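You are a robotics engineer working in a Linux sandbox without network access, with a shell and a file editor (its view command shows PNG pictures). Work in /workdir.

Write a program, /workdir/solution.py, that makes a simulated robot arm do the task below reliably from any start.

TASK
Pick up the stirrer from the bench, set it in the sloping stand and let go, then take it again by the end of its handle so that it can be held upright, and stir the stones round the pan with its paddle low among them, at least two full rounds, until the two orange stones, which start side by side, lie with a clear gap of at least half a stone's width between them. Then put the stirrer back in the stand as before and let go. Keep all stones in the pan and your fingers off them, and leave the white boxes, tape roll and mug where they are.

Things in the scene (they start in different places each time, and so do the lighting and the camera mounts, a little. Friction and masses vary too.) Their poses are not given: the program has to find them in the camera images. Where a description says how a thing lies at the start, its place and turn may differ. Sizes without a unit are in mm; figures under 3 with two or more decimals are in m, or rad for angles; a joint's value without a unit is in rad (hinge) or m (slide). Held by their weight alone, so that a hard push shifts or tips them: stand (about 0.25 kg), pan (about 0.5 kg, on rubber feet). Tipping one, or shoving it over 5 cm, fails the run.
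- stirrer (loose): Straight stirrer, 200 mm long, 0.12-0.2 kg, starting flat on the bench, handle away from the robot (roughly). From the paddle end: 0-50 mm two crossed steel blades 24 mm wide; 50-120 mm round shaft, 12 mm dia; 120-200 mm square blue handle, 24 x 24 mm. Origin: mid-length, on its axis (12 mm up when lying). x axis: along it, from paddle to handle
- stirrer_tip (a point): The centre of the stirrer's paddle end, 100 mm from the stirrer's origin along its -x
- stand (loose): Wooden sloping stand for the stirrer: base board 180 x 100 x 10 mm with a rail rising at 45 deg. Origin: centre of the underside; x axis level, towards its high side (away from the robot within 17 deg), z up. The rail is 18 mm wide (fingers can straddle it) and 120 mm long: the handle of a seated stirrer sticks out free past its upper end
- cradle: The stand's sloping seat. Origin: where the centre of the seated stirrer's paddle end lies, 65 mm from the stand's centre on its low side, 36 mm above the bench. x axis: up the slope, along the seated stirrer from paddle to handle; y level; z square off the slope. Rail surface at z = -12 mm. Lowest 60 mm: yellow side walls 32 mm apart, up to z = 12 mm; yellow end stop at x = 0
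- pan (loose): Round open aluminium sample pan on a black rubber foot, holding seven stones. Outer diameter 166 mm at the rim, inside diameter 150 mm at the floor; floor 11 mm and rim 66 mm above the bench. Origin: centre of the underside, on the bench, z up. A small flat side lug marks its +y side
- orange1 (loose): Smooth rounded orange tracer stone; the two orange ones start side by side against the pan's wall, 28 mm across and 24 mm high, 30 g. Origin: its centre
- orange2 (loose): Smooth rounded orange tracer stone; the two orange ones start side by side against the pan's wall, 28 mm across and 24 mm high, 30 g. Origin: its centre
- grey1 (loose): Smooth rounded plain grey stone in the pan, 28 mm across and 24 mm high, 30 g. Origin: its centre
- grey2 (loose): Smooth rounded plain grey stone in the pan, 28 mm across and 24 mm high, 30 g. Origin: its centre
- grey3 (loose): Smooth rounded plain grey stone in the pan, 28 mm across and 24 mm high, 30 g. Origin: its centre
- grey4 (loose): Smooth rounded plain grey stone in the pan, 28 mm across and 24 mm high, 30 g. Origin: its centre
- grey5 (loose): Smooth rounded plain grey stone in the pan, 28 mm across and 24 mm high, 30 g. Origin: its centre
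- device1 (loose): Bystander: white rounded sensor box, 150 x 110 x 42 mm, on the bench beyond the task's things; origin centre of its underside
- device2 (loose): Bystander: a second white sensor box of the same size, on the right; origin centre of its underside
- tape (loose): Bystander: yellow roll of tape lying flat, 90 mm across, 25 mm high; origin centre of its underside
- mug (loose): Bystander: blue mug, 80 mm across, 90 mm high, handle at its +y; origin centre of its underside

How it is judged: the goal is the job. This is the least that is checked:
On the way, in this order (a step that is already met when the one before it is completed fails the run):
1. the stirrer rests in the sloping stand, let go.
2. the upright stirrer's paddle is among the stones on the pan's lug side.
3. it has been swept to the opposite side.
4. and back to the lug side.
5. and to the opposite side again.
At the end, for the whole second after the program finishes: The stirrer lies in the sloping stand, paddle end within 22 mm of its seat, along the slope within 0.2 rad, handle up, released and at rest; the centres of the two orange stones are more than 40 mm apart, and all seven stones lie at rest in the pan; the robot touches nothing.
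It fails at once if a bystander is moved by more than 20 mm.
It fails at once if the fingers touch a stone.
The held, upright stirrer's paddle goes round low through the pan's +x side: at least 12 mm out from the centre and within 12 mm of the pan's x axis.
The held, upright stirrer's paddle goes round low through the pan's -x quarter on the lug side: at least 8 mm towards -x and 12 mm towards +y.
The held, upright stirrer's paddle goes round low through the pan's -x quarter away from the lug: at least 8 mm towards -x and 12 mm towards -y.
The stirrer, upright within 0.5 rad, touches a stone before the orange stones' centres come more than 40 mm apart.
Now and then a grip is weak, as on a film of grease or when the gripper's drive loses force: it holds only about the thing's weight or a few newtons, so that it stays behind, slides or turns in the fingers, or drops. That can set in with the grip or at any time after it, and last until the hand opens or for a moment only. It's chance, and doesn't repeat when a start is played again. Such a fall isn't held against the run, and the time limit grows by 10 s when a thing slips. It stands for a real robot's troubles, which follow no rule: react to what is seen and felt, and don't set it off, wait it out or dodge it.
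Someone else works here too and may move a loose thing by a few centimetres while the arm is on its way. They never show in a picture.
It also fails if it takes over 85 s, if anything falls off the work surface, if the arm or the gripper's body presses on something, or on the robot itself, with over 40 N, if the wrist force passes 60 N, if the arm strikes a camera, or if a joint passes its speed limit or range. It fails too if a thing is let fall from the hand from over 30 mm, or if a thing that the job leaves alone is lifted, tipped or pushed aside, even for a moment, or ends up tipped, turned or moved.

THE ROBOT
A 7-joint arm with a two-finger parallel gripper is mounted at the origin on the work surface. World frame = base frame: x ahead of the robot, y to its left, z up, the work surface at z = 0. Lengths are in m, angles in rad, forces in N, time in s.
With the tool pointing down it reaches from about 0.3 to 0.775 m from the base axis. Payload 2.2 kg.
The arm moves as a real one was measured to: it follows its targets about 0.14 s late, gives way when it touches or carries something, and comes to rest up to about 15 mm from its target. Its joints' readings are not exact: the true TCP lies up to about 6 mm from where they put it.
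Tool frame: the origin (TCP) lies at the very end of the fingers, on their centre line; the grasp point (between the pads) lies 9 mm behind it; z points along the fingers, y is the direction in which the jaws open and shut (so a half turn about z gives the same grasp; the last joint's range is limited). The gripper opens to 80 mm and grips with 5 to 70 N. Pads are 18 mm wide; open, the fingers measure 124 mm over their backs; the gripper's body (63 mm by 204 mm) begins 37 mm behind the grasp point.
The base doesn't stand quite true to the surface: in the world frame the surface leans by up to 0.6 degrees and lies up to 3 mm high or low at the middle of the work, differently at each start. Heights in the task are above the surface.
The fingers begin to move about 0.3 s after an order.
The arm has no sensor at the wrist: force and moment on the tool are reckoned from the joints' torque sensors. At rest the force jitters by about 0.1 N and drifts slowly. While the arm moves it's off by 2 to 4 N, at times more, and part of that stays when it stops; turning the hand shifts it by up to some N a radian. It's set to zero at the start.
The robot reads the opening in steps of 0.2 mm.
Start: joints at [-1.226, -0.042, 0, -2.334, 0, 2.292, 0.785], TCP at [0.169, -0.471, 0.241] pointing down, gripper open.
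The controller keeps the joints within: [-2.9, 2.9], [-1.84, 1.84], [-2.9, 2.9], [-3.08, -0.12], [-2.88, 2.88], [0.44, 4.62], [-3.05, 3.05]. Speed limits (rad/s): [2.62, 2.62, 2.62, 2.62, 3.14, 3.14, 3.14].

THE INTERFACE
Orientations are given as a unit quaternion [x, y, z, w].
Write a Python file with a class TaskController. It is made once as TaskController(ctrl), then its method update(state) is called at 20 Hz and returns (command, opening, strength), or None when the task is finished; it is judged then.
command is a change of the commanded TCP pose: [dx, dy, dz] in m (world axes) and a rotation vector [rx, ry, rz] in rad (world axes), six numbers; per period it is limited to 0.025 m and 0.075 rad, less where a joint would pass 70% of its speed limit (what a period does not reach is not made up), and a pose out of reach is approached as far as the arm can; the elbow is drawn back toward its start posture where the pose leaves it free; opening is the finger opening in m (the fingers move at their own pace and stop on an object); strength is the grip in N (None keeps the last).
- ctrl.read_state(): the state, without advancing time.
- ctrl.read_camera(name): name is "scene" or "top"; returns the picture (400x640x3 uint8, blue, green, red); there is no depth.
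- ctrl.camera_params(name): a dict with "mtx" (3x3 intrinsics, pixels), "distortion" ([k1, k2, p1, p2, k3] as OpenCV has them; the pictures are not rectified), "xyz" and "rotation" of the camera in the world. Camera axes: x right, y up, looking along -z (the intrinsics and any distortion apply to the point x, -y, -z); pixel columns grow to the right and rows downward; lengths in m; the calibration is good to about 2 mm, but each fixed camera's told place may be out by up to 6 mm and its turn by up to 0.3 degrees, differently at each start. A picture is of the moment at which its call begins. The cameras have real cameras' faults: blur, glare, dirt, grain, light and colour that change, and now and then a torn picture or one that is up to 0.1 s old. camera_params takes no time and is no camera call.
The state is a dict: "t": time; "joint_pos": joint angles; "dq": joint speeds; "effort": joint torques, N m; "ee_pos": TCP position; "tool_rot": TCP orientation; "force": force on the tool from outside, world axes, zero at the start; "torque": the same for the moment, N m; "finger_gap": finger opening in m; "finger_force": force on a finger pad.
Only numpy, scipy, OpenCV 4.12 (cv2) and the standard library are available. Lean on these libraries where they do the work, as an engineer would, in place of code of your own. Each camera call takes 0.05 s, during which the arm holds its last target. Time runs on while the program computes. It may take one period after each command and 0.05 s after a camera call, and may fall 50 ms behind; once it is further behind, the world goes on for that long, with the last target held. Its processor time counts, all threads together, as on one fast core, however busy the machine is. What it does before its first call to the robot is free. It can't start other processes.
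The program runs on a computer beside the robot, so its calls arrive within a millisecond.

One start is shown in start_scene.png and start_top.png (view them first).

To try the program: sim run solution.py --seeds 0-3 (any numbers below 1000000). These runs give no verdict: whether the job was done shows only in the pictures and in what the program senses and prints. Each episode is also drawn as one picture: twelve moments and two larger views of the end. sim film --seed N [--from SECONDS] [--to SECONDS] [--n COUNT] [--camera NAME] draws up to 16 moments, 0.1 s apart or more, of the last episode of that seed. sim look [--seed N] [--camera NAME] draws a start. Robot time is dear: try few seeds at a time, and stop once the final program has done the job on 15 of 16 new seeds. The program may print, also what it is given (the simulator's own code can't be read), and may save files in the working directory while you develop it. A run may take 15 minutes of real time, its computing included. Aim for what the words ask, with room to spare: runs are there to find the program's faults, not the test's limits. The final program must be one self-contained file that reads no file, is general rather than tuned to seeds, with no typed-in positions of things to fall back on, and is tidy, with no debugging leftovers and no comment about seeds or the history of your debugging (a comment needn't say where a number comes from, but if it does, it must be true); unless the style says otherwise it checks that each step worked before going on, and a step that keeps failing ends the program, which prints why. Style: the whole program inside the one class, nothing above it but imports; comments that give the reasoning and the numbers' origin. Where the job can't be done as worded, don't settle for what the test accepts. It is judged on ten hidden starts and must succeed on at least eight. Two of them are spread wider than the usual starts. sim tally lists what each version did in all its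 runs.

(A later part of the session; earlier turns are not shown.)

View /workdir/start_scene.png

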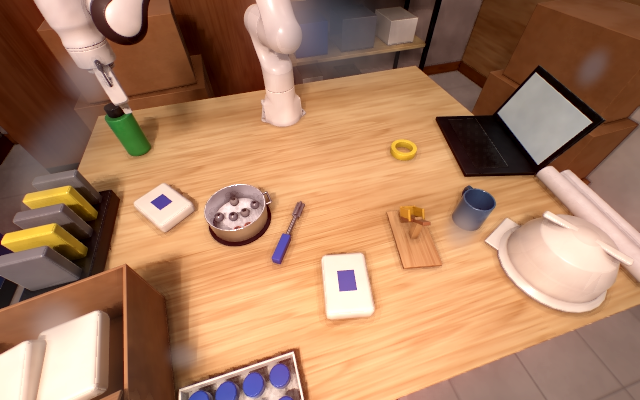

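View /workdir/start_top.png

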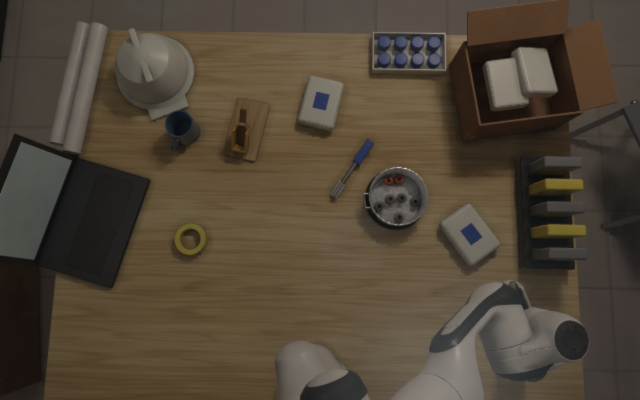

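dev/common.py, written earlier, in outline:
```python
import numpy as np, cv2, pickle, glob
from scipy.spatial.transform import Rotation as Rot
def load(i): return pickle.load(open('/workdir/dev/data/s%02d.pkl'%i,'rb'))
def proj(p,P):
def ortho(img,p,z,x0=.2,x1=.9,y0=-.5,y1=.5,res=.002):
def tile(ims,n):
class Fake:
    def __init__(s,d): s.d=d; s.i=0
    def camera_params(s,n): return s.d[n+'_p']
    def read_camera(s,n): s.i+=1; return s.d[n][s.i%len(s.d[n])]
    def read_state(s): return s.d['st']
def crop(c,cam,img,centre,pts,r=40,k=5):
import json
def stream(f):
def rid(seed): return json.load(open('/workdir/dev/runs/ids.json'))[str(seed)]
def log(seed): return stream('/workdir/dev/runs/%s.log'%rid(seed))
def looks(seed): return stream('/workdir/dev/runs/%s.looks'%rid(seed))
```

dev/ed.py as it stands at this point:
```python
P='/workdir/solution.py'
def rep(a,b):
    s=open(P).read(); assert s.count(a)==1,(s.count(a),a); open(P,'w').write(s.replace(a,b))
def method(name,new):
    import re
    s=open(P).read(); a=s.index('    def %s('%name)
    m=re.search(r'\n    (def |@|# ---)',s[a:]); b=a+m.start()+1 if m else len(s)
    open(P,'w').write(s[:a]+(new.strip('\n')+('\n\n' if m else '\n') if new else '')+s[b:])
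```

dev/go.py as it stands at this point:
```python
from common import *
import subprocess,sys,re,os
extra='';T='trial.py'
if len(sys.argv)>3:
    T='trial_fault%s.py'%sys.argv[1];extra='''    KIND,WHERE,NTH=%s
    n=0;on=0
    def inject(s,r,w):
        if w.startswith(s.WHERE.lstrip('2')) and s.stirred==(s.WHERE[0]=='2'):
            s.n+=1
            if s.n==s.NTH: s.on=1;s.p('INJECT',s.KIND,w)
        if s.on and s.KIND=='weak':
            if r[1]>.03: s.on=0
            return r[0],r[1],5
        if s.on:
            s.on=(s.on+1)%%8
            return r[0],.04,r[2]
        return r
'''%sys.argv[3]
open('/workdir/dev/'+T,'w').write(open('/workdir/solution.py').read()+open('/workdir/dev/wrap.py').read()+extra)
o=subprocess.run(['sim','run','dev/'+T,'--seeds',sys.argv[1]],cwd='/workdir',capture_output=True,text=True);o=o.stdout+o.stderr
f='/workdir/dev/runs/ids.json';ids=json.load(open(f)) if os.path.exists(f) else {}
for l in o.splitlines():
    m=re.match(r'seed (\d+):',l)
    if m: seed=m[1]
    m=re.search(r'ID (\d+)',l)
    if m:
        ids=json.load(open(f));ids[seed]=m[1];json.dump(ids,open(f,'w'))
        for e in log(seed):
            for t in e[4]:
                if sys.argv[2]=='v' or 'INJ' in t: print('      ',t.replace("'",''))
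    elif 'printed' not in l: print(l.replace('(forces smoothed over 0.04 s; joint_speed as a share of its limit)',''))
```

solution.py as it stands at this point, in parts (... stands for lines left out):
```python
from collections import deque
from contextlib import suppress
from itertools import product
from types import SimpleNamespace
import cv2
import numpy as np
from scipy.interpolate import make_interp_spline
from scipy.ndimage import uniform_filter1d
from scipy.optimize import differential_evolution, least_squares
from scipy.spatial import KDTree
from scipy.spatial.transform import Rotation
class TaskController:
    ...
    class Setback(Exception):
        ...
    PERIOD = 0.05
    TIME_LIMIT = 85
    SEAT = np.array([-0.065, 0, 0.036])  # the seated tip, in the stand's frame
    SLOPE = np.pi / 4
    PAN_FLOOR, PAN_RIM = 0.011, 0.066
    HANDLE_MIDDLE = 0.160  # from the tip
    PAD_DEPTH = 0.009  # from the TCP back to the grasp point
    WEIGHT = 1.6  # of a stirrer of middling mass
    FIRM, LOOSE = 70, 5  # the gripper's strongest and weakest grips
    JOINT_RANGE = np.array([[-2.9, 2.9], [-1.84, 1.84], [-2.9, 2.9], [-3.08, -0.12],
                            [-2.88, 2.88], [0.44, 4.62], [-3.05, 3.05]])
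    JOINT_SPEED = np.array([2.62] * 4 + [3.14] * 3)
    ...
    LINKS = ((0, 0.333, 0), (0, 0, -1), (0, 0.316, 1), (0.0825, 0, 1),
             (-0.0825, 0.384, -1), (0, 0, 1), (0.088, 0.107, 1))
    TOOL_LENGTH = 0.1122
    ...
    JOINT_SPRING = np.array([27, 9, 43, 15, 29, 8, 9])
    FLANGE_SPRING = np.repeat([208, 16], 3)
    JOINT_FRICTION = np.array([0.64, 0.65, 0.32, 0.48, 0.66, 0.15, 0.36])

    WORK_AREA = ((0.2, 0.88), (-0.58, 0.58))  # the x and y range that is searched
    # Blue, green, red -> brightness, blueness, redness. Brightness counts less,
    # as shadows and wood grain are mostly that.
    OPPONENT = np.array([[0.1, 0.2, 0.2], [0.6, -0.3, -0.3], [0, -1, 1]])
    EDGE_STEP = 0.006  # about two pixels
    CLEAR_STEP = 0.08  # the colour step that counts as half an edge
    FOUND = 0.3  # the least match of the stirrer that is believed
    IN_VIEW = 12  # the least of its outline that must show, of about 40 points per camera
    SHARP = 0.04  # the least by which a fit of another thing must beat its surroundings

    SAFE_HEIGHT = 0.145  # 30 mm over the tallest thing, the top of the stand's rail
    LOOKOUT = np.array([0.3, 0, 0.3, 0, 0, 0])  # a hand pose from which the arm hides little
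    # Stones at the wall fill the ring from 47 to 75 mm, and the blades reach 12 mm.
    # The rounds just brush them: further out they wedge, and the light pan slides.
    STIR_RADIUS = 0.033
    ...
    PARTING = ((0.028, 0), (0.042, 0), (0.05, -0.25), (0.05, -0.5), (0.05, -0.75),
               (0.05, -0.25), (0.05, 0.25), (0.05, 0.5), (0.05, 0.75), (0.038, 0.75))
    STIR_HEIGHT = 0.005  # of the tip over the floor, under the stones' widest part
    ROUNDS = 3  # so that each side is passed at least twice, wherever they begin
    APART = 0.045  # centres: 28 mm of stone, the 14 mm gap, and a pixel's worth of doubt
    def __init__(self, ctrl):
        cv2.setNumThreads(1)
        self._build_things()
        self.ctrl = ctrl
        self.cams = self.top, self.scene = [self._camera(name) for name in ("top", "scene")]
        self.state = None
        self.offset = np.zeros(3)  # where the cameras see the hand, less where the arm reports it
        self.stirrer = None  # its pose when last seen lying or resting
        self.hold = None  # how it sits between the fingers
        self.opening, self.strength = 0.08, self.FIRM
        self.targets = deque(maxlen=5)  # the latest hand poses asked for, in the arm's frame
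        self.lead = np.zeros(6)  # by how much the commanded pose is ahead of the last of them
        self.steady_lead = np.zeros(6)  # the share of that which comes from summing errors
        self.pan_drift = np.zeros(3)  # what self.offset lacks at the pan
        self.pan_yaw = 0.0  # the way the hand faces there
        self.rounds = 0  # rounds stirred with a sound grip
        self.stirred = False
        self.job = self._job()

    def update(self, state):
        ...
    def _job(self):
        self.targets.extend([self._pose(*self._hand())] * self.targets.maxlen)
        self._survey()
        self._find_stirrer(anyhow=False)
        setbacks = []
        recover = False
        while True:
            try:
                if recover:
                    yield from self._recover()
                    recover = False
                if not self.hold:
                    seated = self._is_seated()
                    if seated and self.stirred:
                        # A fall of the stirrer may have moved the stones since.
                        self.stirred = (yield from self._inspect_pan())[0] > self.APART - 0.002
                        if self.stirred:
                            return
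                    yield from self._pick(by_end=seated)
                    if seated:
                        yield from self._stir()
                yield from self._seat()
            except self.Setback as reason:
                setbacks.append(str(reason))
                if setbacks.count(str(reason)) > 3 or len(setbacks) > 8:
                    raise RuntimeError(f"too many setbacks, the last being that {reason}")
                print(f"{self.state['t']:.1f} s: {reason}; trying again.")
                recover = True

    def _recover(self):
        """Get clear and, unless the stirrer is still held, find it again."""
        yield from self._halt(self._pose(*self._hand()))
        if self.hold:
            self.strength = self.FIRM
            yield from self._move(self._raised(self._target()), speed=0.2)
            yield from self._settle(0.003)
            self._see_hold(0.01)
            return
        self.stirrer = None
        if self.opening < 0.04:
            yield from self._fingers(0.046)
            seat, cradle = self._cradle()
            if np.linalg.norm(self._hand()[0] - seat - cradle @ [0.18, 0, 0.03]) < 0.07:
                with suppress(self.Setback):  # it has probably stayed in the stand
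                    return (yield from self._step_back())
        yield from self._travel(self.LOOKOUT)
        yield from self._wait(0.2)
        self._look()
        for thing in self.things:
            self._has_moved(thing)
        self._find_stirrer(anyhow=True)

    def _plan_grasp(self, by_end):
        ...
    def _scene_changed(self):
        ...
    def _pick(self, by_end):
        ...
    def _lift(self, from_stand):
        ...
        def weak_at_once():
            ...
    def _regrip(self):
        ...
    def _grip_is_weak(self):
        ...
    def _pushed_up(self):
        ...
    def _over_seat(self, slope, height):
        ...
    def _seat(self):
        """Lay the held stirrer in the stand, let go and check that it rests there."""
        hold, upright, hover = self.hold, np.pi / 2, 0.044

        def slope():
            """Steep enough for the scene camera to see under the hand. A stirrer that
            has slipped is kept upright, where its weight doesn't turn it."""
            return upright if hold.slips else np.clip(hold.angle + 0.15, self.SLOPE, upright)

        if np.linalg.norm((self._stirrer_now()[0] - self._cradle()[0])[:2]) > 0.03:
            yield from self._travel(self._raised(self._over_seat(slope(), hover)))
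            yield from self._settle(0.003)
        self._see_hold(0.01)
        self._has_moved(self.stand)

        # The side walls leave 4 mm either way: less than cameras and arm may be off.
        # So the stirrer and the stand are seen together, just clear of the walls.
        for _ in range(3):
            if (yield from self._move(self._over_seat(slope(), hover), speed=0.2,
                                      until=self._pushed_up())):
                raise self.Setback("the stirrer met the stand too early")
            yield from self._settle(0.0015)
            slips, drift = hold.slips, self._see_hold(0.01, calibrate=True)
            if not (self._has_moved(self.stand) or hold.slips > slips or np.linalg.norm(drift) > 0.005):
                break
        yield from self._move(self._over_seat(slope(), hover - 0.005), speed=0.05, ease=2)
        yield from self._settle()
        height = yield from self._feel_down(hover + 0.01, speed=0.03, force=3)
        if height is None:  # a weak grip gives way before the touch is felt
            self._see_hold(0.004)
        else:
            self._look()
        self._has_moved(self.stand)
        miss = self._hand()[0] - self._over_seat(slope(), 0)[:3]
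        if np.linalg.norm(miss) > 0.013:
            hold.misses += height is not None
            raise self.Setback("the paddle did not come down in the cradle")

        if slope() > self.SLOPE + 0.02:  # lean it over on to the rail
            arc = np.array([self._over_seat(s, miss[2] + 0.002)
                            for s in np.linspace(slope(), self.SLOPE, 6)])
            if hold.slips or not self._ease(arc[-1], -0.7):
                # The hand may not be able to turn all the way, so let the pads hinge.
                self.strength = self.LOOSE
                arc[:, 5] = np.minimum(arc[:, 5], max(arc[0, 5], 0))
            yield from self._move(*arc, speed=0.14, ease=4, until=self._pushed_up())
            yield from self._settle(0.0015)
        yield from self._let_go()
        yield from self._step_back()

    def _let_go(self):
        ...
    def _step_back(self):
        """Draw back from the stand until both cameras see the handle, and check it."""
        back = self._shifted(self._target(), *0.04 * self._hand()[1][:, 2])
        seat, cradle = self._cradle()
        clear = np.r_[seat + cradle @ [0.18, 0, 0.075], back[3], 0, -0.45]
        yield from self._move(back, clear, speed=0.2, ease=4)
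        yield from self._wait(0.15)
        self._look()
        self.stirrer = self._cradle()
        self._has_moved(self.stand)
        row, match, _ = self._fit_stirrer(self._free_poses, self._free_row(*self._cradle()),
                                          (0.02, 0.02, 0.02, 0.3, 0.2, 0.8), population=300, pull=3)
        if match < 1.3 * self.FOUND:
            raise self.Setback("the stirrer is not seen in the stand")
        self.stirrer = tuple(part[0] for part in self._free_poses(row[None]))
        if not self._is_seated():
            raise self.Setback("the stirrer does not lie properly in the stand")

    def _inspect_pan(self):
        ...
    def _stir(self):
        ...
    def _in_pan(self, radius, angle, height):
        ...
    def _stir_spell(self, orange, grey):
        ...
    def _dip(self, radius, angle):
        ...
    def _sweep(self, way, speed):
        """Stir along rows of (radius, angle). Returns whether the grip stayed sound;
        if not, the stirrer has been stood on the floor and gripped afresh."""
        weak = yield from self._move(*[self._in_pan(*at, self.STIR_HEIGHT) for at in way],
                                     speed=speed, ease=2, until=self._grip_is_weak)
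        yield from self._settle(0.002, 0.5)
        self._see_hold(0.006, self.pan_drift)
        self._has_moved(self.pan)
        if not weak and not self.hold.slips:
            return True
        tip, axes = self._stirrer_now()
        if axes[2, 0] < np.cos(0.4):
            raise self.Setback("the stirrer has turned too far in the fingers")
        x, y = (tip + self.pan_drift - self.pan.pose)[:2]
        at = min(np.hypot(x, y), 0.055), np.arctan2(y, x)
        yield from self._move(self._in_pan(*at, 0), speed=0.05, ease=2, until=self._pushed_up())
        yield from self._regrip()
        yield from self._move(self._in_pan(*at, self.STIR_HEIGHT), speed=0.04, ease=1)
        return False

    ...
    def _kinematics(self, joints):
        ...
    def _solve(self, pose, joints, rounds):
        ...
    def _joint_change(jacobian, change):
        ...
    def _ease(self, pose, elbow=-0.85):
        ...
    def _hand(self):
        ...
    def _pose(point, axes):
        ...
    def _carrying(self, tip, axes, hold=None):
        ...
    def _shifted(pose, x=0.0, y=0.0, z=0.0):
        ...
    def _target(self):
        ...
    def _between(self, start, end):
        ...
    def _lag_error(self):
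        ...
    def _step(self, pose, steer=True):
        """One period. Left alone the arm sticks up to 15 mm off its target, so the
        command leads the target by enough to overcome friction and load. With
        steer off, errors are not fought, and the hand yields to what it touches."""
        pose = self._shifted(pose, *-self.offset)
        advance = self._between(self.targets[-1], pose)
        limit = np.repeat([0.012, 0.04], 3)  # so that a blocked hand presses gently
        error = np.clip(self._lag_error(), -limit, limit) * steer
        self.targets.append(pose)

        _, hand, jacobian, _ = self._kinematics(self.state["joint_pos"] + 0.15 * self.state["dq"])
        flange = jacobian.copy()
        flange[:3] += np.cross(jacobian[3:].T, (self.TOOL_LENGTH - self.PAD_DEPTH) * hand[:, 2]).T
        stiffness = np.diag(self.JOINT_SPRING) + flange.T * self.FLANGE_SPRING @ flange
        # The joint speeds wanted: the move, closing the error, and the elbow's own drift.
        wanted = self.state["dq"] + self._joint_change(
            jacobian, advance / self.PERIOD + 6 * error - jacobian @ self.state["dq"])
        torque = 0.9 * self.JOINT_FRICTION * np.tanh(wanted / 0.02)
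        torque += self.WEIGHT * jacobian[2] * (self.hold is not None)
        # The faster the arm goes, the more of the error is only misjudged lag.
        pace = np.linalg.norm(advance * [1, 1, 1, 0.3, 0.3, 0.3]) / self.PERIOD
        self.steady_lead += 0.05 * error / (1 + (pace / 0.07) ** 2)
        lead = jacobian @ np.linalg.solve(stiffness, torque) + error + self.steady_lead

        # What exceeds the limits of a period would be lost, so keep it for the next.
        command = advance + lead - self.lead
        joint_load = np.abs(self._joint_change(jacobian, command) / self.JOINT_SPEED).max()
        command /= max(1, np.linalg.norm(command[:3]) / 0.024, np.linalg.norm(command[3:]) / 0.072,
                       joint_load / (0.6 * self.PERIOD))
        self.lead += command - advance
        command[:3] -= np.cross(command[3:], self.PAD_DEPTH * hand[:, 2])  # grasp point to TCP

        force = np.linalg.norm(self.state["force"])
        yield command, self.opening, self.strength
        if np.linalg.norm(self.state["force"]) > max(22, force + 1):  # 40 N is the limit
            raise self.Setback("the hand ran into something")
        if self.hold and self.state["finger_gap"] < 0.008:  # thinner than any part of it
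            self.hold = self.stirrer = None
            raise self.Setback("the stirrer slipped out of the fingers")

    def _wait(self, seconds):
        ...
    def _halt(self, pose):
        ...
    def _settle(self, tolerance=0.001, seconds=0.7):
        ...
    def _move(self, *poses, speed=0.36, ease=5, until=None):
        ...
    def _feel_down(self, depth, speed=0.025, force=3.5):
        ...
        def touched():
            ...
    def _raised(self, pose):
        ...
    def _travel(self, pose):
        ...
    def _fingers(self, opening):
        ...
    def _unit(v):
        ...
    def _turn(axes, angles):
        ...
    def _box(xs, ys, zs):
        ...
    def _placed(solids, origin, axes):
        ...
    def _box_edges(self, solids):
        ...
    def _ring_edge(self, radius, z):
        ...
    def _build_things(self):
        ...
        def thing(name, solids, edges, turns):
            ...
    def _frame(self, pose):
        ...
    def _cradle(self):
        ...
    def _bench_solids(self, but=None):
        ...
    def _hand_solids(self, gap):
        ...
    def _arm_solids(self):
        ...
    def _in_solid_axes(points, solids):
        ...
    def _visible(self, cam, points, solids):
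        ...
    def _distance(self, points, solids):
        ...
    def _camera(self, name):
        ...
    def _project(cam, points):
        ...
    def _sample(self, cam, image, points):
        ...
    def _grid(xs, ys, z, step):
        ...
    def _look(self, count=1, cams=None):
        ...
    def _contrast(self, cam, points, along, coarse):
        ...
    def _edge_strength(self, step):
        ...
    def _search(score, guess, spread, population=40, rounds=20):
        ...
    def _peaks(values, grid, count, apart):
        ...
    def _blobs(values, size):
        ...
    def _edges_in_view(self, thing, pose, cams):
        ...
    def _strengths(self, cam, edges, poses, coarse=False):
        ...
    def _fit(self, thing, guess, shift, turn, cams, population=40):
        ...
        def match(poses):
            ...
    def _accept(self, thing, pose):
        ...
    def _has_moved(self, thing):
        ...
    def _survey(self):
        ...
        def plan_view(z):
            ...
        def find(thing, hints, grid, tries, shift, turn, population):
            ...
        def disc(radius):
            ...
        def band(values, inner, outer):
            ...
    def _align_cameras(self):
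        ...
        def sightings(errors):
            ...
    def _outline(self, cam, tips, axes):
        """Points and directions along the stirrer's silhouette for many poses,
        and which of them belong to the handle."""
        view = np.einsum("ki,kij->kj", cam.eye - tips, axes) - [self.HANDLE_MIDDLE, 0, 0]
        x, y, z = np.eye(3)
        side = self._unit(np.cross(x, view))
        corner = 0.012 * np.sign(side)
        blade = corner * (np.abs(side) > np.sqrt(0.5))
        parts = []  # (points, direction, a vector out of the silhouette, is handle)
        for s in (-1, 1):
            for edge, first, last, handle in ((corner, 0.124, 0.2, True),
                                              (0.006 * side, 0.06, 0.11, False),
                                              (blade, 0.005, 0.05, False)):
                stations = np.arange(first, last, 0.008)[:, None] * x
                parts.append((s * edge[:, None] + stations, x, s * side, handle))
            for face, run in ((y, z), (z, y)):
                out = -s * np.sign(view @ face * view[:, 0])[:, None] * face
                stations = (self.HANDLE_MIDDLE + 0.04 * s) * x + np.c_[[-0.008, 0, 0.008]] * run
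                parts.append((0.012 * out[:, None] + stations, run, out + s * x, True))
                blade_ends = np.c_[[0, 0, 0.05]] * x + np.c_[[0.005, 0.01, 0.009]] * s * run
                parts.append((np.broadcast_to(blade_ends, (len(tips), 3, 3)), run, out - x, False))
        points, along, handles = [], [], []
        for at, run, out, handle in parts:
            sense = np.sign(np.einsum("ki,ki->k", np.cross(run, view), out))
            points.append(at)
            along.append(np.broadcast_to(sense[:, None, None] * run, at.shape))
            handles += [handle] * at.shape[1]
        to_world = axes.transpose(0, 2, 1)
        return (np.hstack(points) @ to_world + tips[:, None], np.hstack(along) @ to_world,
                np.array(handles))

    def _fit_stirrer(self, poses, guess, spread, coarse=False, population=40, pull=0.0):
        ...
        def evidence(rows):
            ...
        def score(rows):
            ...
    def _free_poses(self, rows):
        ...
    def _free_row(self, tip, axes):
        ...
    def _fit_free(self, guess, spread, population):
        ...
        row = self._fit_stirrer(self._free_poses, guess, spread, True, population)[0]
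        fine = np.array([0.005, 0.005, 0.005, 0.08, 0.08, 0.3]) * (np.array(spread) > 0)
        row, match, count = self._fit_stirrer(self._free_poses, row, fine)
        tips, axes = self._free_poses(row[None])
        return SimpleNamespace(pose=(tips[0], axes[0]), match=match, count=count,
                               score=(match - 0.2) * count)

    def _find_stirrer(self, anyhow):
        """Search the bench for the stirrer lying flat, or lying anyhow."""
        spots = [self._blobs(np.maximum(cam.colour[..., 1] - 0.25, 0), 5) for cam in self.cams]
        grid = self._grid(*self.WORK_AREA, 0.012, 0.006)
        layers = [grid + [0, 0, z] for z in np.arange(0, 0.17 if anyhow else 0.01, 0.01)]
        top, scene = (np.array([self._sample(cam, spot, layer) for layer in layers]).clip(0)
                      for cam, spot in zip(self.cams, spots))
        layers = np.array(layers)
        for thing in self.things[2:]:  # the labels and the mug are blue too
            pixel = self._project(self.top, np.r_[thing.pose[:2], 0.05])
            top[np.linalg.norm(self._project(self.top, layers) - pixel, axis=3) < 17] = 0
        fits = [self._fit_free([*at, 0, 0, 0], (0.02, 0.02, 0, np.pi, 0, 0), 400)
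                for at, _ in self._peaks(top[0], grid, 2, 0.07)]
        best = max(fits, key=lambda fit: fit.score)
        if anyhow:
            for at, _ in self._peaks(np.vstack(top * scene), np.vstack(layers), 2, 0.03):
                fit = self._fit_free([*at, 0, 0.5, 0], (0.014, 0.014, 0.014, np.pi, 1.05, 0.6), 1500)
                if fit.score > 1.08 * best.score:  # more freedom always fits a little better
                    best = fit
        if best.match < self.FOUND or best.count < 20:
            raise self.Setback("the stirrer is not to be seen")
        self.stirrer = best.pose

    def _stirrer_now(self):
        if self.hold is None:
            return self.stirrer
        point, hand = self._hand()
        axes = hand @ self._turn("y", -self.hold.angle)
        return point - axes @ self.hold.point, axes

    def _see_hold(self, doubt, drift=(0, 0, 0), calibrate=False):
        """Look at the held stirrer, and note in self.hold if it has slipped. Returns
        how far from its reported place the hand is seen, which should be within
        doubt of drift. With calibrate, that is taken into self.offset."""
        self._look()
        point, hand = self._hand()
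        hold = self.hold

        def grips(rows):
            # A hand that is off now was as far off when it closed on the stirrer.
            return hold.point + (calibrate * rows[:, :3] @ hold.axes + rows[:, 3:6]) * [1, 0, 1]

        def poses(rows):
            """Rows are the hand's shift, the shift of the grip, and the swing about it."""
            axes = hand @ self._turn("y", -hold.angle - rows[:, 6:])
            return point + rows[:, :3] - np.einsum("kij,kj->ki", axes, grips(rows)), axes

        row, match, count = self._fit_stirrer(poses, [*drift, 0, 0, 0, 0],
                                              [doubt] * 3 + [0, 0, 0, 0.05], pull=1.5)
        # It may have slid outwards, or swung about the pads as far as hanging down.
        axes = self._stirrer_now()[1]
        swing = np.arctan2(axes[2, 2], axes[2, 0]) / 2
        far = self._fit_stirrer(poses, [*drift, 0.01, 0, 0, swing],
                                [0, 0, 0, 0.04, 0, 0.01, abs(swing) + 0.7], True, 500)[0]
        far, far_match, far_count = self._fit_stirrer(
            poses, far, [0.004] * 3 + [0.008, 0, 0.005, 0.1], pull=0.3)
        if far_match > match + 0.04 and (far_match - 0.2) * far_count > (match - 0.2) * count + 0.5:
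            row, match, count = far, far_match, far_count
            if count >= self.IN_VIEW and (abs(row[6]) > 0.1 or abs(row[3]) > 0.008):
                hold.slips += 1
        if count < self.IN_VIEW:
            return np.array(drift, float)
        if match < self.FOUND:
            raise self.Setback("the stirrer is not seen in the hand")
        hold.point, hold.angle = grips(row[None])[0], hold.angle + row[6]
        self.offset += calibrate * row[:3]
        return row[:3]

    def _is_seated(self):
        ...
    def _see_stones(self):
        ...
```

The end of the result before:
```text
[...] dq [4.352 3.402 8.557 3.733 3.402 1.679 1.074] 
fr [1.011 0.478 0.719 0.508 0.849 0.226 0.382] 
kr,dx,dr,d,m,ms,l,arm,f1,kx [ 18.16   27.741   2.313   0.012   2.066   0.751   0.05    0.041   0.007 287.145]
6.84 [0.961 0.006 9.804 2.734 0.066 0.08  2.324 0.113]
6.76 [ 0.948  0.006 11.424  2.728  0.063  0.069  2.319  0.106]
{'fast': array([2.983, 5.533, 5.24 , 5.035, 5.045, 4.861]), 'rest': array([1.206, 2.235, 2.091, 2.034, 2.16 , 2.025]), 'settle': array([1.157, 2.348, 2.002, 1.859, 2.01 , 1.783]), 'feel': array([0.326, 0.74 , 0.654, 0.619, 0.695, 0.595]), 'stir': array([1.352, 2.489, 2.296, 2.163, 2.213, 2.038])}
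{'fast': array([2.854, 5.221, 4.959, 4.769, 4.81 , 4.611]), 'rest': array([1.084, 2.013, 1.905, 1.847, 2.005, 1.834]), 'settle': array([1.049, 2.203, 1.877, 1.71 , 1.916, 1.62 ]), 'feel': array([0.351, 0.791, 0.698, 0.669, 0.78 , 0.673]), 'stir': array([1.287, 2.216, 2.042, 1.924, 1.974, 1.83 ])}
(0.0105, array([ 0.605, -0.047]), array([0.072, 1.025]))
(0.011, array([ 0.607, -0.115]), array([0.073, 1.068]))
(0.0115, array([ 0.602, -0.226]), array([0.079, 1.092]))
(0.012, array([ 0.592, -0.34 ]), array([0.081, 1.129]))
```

```bash
cd /workdir/dev; python3 - <<'E'
from common import *
for s,t in((2,3.0),(3,3.0),(8,2.8),(9,3.1)):
    L=log(s);S=L[0][5];o=S[0]+.1*S[1][:,0]
    print(s,[(round(e[0]['t'],2),round(np.linalg.norm(e[0]['ee_pos']-o),3)) for e in L if abs(e[0]['t']-t)<.08],'look at',[round(np.linalg.norm(e[0]['ee_pos']-o),3) for e in L if e[3]=='pick/wait'][:1])
from ed import *
rep("corner = 0.012 * np.sign(side)\n        blade = corner * (","corner = 0.011 * np.sign(side)  # the handle's edges are rounded\n        blade = 0.012 * np.sign(side) * (")
rep('''        lead = jacobian @ np.linalg.solve(stiffness, torque) + error + self.steady_lead
''','''        feedback = 1.2 * error + 2 * (error - self.error) * steer + self.steady_lead
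        lead, self.error = jacobian @ np.linalg.solve(stiffness, torque) + feedback, error
''')
rep("        self.pan_drift = np.zeros(3)","        self.error = np.zeros(6)  # of the hand, one period ago\n        self.pan_drift = np.zeros(3)")
rep("    IN_VIEW = 12 ","    IN_VIEW = 17 ")
rep('''            if count >= self.IN_VIEW and (abs(row[6]) > 0.1 or abs(row[3]) > 0.008):
                hold.slips += 1
        if count < self.IN_VIEW:
            return np.array(drift, float)
        if match < self.FOUND:
            raise self.Setback("the stirrer is not seen in the hand")
''','''        if count < self.IN_VIEW or match < self.FOUND:
            return np.array(drift, float)  # nothing learnt, but the finger gap shows it is there
        hold.slips += int(abs(row[6]) > 0.1 or abs(row[3]) > 0.008)
''')
rep("    FOUND = 0.3 ","    FOUND = 0.38 ");rep("match < 1.3 * self.FOUND","match < self.FOUND")
rep('''            # A hand that is off now was as far off when it closed on the stirrer.
            return hold.point + (calibrate * rows''','''            # Until the first calibration, the hand was as far off when it closed.
            return hold.point + (first * rows''')
rep('''        hold = self.hold

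        def grips''','''        hold, first = self.hold, calibrate and not self.calibrated

        def grips''')
rep("        self.offset += calibrate * row[:3]\n","        self.offset += calibrate * row[:3]\n        self.calibrated |= calibrate\n")
rep("        self.stirrer = None  # its pose","        self.calibrated = False\n        self.stirrer = None  # its pose")
rep('''            arc = np.array([self._over_seat(s, miss[2] + 0.002)
                            for s in np.linspace(slope(), self.SLOPE, 6)])
''','''            arc = np.array([self._over_seat(s, miss[2]) for s in np.linspace(slope(), self.SLOPE, 6)])
            arc[:, :3] += 0.003 * self._cradle()[1][:, 0]  # or the paddle would stick high on the stop
''')
rep('''        at = min(np.hypot(x, y), 0.055), np.arctan2(y, x)
        yield from self._move(self._in_pan(*at, 0), speed=0.05, ease=2, until=self._pushed_up())
''','''        at = min(np.hypot(x, y), 0.045) - 0.003, np.arctan2(y, x) - 0.15  # back off the stones
        yield from self._move(self._in_pan(*at, 0), speed=0.05, ease=2, until=self._pushed_up())
        yield from self._settle(0.0015, 0.4)
''')
rep('''        if not weak and not self.hold.slips:
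            return True
''','''        if self.state["finger_gap"] < 0.0225:
            raise self.Setback("the handle is held only by an edge")
        if not weak and not self.hold.slips:
            return True
''')
method('_find_stirrer','''
    def _find_stirrer(self, anyhow):
        """Search the bench for the stirrer lying flat, or lying anyhow."""
        grid = self._grid(*self.WORK_AREA, 0.012, 0.006)
        layers = np.array([grid + [0, 0, z] for z in np.arange(0, 0.19 if anyhow else 0.01, 0.01)])

        def blueness(cam):
            spots = self._blobs(np.maximum(cam.colour[..., 1] - 0.25, 0), 5).clip(0)
            for thing in self.things[2:]:  # the boxes' labels and the mug are blue too
                place = np.r_[thing.pose[:2], 0.05]
                radius = 0.048 * cam.mtx[0, 0] / ((place - cam.eye) @ cam.axes[:, 2])
                cv2.circle(spots, self._project(cam, place).round().astype(int), round(radius), 0, -1)
            return np.array([self._sample(cam, spots, layer) for layer in layers])

        def flat(hints):
            return [self._fit_free([*at, 0, 0, 0], (0.02, 0.02, 0, np.pi, 0, 0), 400)
                    for at, _ in self._peaks(hints[0], grid, 2, 0.07)]

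        top, scene = blueness(self.top), blueness(self.scene)
        fits = flat(top)
        if max(fit.match for fit in fits) < 0.5:  # the arm may hide it from above
            fits += flat(scene)
        best = max(fits, key=lambda fit: fit.score)
        for at, _ in self._peaks(np.vstack(top * scene), np.vstack(layers), 2 * anyhow, 0.03):
            fit = self._fit_free([*at, 0, 0.5, 0], (0.014, 0.014, 0.014, np.pi, 1.05, 0.6), 1500)
            if fit.score > 1.08 * best.score:  # more freedom always fits a little better
                best = fit
        if best.match < self.FOUND or best.count < self.IN_VIEW:
            raise self.Setback("the stirrer is not to be seen")
        self.stirrer = best.pose
''')
E
sed -i 's/s.on=(s.on+1)%%8/s.on=(s.on+1)%%12/; s/return r\[0\],.04,r\[2\]/return r[0],.03,r[2]/' go.py
(python3 go.py 11 v "'drop','stir/stir_spell/move',1" > o7 &  python3 go.py 12 v "'drop','stir/stir_spell/dip/travel',18" > o8 & python3 go.py 13 v "'drop','2seat/move',2" > o9 &  python3 go.py 14 v "'drop','stir/travel',22" > o10; wait); cat o7 o8 o9 o10 | grep -v "slips 0" | cut -c1-190
```

```text
2 [(2.96, np.float64(0.216)), (3.01, np.float64(0.203)), (3.06, np.float64(0.19))] look at [np.float64(0.135)]
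3 [(2.92, np.float64(0.314)), (2.98, np.float64(0.298)), (3.02, np.float64(0.282)), (3.08, np.float64(0.267))] look at [np.float64(0.131)]
8 [(2.75, np.float64(0.202)), (2.8, np.float64(0.189)), (2.85, np.float64(0.177))] look at [np.float64(0.133)]
9 [(3.06, np.float64(0.216)), (3.11, np.float64(0.202)), (3.16, np.float64(0.189))] look at [np.float64(0.131)]
seed 11: ran (77.14 s, 8.29 s of it while the program computed)
  peaks : {'wrist_N': 14.35, 'joint_speed': 0.49}
       0.3 seated False [-63.1 202.9  29.2] [0.12  0.779 0.29 ] [0.65/83, 0.57/83, 0.22/85, 0.19/53]
       0.3 grasp [ 0.516 -0.099  0.012  0.028  0.     0.25 ] 0.136 ang 0.25 0.06 cost 0.0 [0.65/83, 0.57/83, 0.22/85, 0.19/53]
       6.7 felt 0.0102 None
       15.4 felt 0.1205 [ 0.39  -0.318  0.033]
       17.1 seated True [ 0.9 -0.3 -1.7] [-0.124  0.03   0.014] [0.62/41]
       17.1 seated True [ 0.9 -0.3 -1.7] [-0.124  0.03   0.014] [0.62/41]
       17.1 grasp [ 0.517 -0.351  0.16  -0.261  0.     0.395] 0.182 ang 1.15 0.06 cost 0.0 [0.62/41]
       22.6 orange ([[-26.0, -46.0], [-44.0, -28.0]], 25)
       27.5 felt 0.1841 [0.445 0.142 0.002]
       30.8 MOVED pan [-0.5 -6.7  0. ]
       39.5 INJECT drop stir/stir_spell/move
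       43.6 seated False [ 357.2  146.  -502.7] [-2.215  0.49  -2.165] [0.22/85, 0.19/53, 0.21/85, 0.20/62, 0.40/87, 0.27/87, 0.33/80, 0.25/72, 0.49/75, 0.38/73, 0.47/59, 0.37/34]
       45.5 seated False [-46.  439.   13.6] [ 2.443 -0.273  1.06 ] [0.22/85, 0.19/51, 0.22/85, 0.19/65, 0.41/88, 0.30/88, 0.33/80, 0.26/72, 0.50/73, 0.38/73, 0.54/63, 0.49/60]
       45.5 grasp [ 0.463  0.119  0.149  2.356 -0.015 -0.704] 0.136 ang 0.84 0.06 cost 0.9 [0.22/85, 0.19/51, 0.22/85, 0.19/65, 0.41/88, 0.30/88, 0.33/80, 0.26/72, 0.50/73, 0.38/73, 0.54/63,
       53.7 seated False [-36.6 435.4   5.7] [ 2.592 -0.106  1.247] [0.23/87, 0.14/68, 0.20/84, 0.19/53, 0.40/87, 0.28/87, 0.33/81, 0.29/62, 0.50/72, 0.38/72, 0.51/64, 0.44/61]
       53.7 grasp [ 0.466  0.121  0.149  2.435  0.    -0.7  ] 0.136 ang 0.76 0.06 cost 0.8 [0.23/87, 0.14/68, 0.20/84, 0.19/53, 0.40/87, 0.28/87, 0.33/81, 0.29/62, 0.50/72, 0.38/72, 0.51/64,
       62.2 seated False [-44.  437.8  11.8] [ 2.503 -0.228  1.071] [0.21/84, 0.16/64, 0.19/85, 0.16/51, 0.40/88, 0.30/88, 0.32/80, 0.33/55, 0.50/73, 0.38/72, 0.52/64, 0.47/59]
       62.2 grasp [ 0.467  0.118  0.149  2.434  0.    -0.7  ] 0.136 ang 0.85 0.06 cost 0.9 [0.21/84, 0.16/64, 0.19/85, 0.16/51, 0.40/88, 0.30/88, 0.32/80, 0.33/55, 0.50/73, 0.38/72, 0.52/64,
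       70.7 seated False [-35.8 436.    6.3] [ 2.491 -0.228  1.137] [0.22/85, 0.22/62, 0.25/84, 0.29/47, 0.41/88, 0.30/88, 0.33/80, 0.35/52, 0.51/72, 0.38/71, 0.52/63, 0.44/59]
       70.7 grasp [ 0.47   0.116  0.151  2.659  0.    -0.7  ] 0.136 ang 0.80 0.06 cost 0.8 [0.22/85, 0.22/62, 0.25/84, 0.29/47, 0.41/88, 0.30/88, 0.33/80, 0.35/52, 0.51/72, 0.38/71, 0.52/63,
       75.7 END
       75.8 orange None
    40.9 s: the stirrer slipped out of the fingers; trying again.
    43.6 s: the stirrer lies where the hand can't get at it; trying again.
    50.2 s: the hand met something on its way down; trying again.
    58.6 s: the hand met something on its way down; trying again.
    67.1 s: the hand met something on its way down; trying again.
    Stopped: too many setbacks, the last being that the hand met something on its way down.
    END 75.8 orange None | moved [0, 7, 0, 0, 0] | 70.7 seated False [-35.8 436.    6.3] [ 2.491 -0.228  1.137] ['0.22/85
seed 11 drawn, picture: /workdir/pics/film_41_11.png
1 run
seed 12: ran (89.88 s, 5.67 s of it while the program computed)
  peaks : {'wrist_N': 7.96, 'joint_speed': 0.55}
       0.3 seated False [  3.4 404.  -37.3] [0.046 0.784 0.11 ] [0.62/85, 0.58/85, 0.27/86, 0.26/57]
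       0.3 grasp [ 0.539  0.109  0.012  0.079 -0.     0.25 ] 0.136 ang 0.25 0.06 cost 0.0 [0.62/85, 0.58/85, 0.27/86, 0.26/57]
       7.0 felt 0.0138 None
       15.5 felt 0.1273 [ 0.363 -0.305  0.035]
       15.6 MOVED stand [ 4.  -0.7 -0.4]
       17.2 seated True [0.  2.4 1.2] [-0.032  0.037  0.   ] [0.59/37]
       17.2 seated True [0.  2.4 1.2] [-0.032  0.037  0.   ] [0.59/37]
       17.2 grasp [ 0.497 -0.308  0.161 -0.045  0.     0.402] 0.182 ang 1.15 0.06 cost 0.0 [0.59/37]
       22.4 orange ([[26.0, -48.0], [2.0, -56.0]], 25)
       23.4 INJECT drop stir/stir_spell/dip/travel/move
       27.2 seated False [ 54.8 295.6 -88.8] [0.465 0.689 1.122] [0.60/88, 0.57/88, 0.27/86, 0.26/57, 0.60/89, 0.58/88, 0.56/88, 0.57/88]
       27.2 grasp [0.535 0.11  0.012 1.142 0.    0.25 ] 0.136 ang 0.25 0.06 cost 0.0 [0.60/88, 0.57/88, 0.27/86, 0.26/57, 0.60/89, 0.58/88, 0.56/88, 0.57/88]
       33.1 felt 0.0063 None
       41.6 felt 0.1335 [ 0.366 -0.305  0.037]
       43.2 seated True [-0.5  1.9 -1.8] [-0.068  0.019  0.003] [0.60/36]
       43.2 seated True [-0.5  1.9 -1.8] [-0.068  0.019  0.003] [0.60/36]
       43.2 grasp [ 0.496 -0.308  0.161 -0.042  0.     0.384] 0.182 ang 1.15 0.06 cost 0.0 [0.60/36]
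       48.4 orange ([[2.0, -56.0], [26.0, -48.0]], 25)
       53.6 felt 0.1895 [0.529 0.312 0.007]
       68.7 orange ([[62.0, -8.0], [52.0, -32.0]], 26)
       73.7 felt 0.1893 [0.549 0.326 0.007]
       77.0 MOVED pan [ 1.5 -6.2  0. ]
       80.6 orange ([[32.0, -52.0], [42.0, 44.0]], 97)
       80.7 MOVED stand [3.5 0.4 0. ]
       84.7 felt 0.2118 [ 0.375 -0.305  0.036]
       88.3 MOVED stand [ 4.  -0.7 -1.3]
       88.3 seated True [-0.2  1.5 -2.4] [ 0.007  0.008 -0.003] [0.57/40]
       88.3 seated True [-0.2  1.5 -2.4] [ 0.007  0.008 -0.003] [0.57/40]
       88.3 orange ([[32.0, -52.0], [42.0, 44.0]], 97)
       88.3 END
       88.6 orange ([[32.0, -52.0], [42.0, 44.0]], 97)
    24.6 s: the stirrer slipped out of the fingers; trying again.
    END 88.6 orange ([[32.0, -52.0], [42.0, 44.0]], 97) | moved [12, 6, 0, 0, 0] | 88.3 seated True [-0.2  1.5 -2.4] [ 0.007  0.008 -0.003] ['0.57/40']
seed 12 drawn, picture: /workdir/pics/film_43_12.png
1 run
seed 13: ran (47.81 s, 4.26 s of it while the program computed)
  peaks : {'wrist_N': 5.73, 'joint_speed': 0.47}; upsets: ['stirrer was moved 32 mm at 2.7 s']
       0.3 seated False [  54.3 -267.8  -88.2] [-0.11   0.78  -0.267] [0.68/84, 0.64/84, 0.24/86, 0.25/63]
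       0.3 grasp [ 0.567 -0.102  0.022 -0.428 -0.28   0.25 ] 0.136 ang 0.25 0.06 cost 1.0 [0.68/84, 0.64/84, 0.24/86, 0.25/63]
       3.6 grasp [ 0.592 -0.148  0.02  -0.43  -0.28   0.25 ] 0.184 ang 0.25 0.046 cost 2.6 [0.02/37, 0.50/84, 0.65/37]
       7.0 felt 0.021 None
       15.2 felt 0.1659 [0.386 0.235 0.029]
       16.7 seated True [-0.2  1.  -1.9] [0.119 0.035 0.016] [0.61/41]
       16.7 seated True [-0.2  1.  -1.9] [0.119 0.035 0.016] [0.61/41]
       16.7 grasp [ 0.516  0.219  0.159 -0.122  0.     0.399] 0.182 ang 1.15 0.06 cost 0.0 [0.61/41]
       21.9 orange ([[-54.0, 10.0], [-52.0, -16.0]], 26)
       26.8 felt 0.1887 [ 0.454 -0.248  0.007]
       41.5 orange ([[-40.0, -48.0], [-52.0, 32.0]], 81)
       41.8 INJECT drop seat/move
       45.5 MOVED stand [ 8.5 -1.9  0.9]
       45.5 seated True [-0.  -0.1  4.5] [-0.615  0.031  0.054] [0.38/84, 0.31/48, 0.24/83, 0.30/38, 0.35/85, 0.24/66, 0.29/85, 0.23/58, 0.64/71, 0.59/69, 0.64/71, 0.61/62]
       45.5 orange ([[-38.0, -50.0], [-52.0, 32.0]], 83)
       45.5 END
       46.5 orange ([[-40.0, -48.0], [-52.0, 32.0]], 81)
    43.0 s: the stirrer slipped out of the fingers; trying again.
    END 46.5 orange ([[-40.0, -48.0], [-52.0, 32.0]], 81) | moved [9, 0, 0, 0, 0] | 45.5 seated True [-0.  -0.1  4.5] [-0.615  0.031  0.054] ['0.38/84', '
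seed 13 drawn, picture: /workdir/pics/film_42_13.png
1 run
seed 14: ran (78.23 s, 5.17 s of it while the program computed)
  peaks : {'wrist_N': 6.46, 'joint_speed': 0.58}
       0.3 seated False [ -34.  -381.8    0.1] [-0.041  0.785 -0.1  ] [0.68/85, 0.65/85, 0.26/87, 0.27/55]
       0.3 grasp [ 0.615 -0.063  0.012  0.102  0.     0.25 ] 0.136 ang 0.25 0.06 cost 0.0 [0.68/85, 0.65/85, 0.26/87, 0.27/55]
       6.8 felt 0.0138 None
       16.3 felt 0.1264 [0.427 0.303 0.037]
       18.0 seated True [ 2.9 -7.7  1.7] [0.106 0.042 0.03 ] [0.72/46]
       18.0 seated True [ 2.9 -7.7  1.7] [0.106 0.042 0.03 ] [0.72/46]
       18.0 grasp [0.557 0.328 0.163 0.25  0.    0.406] 0.182 ang 1.15 0.06 cost 0.0 [0.72/46]
       23.5 orange ([[24.0, 50.0], [-2.0, 56.0]], 27)
       28.7 felt 0.1959 [ 0.5   -0.325  0.014]
       31.8 MOVED pan [4.  3.1 0. ]
       42.1 INJECT drop stir/travel/move
       45.8 seated False [ -29.1 -264.7   -4.8] [0.47  0.687 1.134] [0.68/88, 0.63/88, 0.26/87, 0.28/56, 0.68/88, 0.64/87, 0.63/88, 0.63/87]
       45.8 grasp [0.485 0.174 0.012 1.406 0.    0.25 ] 0.136 ang 0.25 0.06 cost 0.0 [0.68/88, 0.63/88, 0.26/87, 0.28/56, 0.68/88, 0.64/87, 0.63/88, 0.63/87]
       51.9 felt 0.008 None
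       60.8 felt 0.1322 [0.429 0.303 0.035]
       62.4 seated True [ 3.5 -1.3 -0.4] [-0.012  0.022  0.026] [0.73/46]
       62.4 seated True [ 3.5 -1.3 -0.4] [-0.012  0.022  0.026] [0.73/46]
       62.4 grasp [0.556 0.333 0.164 0.242 0.    0.387] 0.182 ang 1.15 0.06 cost 0.0 [0.73/46]
       66.3 INJ regrip 
       67.1 INJ regripped 69.89693999290466 0.023544
       67.4 INJ regrip 
       68.1 INJ regripped 69.96081233024597 0.023544
       69.7 orange ([[42.0, 44.0], [-34.0, 52.0]], 76)
       73.1 felt 0.2166 [0.434 0.305 0.041]
       76.7 seated True [ 3.8 -0.6 -3. ] [0.009 0.009 0.015] [0.73/46]
       76.7 seated True [ 3.8 -0.6 -3. ] [0.009 0.009 0.015] [0.73/46]
       76.7 orange ([[42.0, 44.0], [-34.0, 52.0]], 76)
       76.7 END
       76.9 orange ([[42.0, 44.0], [-34.0, 52.0]], 76)
    43.3 s: the stirrer slipped out of the fingers; trying again.
    END 76.9 orange ([[42.0, 44.0], [-34.0, 52.0]], 76) | moved [0, 5, 0, 0, 0] | 76.7 seated True [ 3.8 -0.6 -3. ] [0.009 0.009 0.015] ['0.73/46']
seed 14 drawn, picture: /workdir/pics/film_40_14.png
1 run
```

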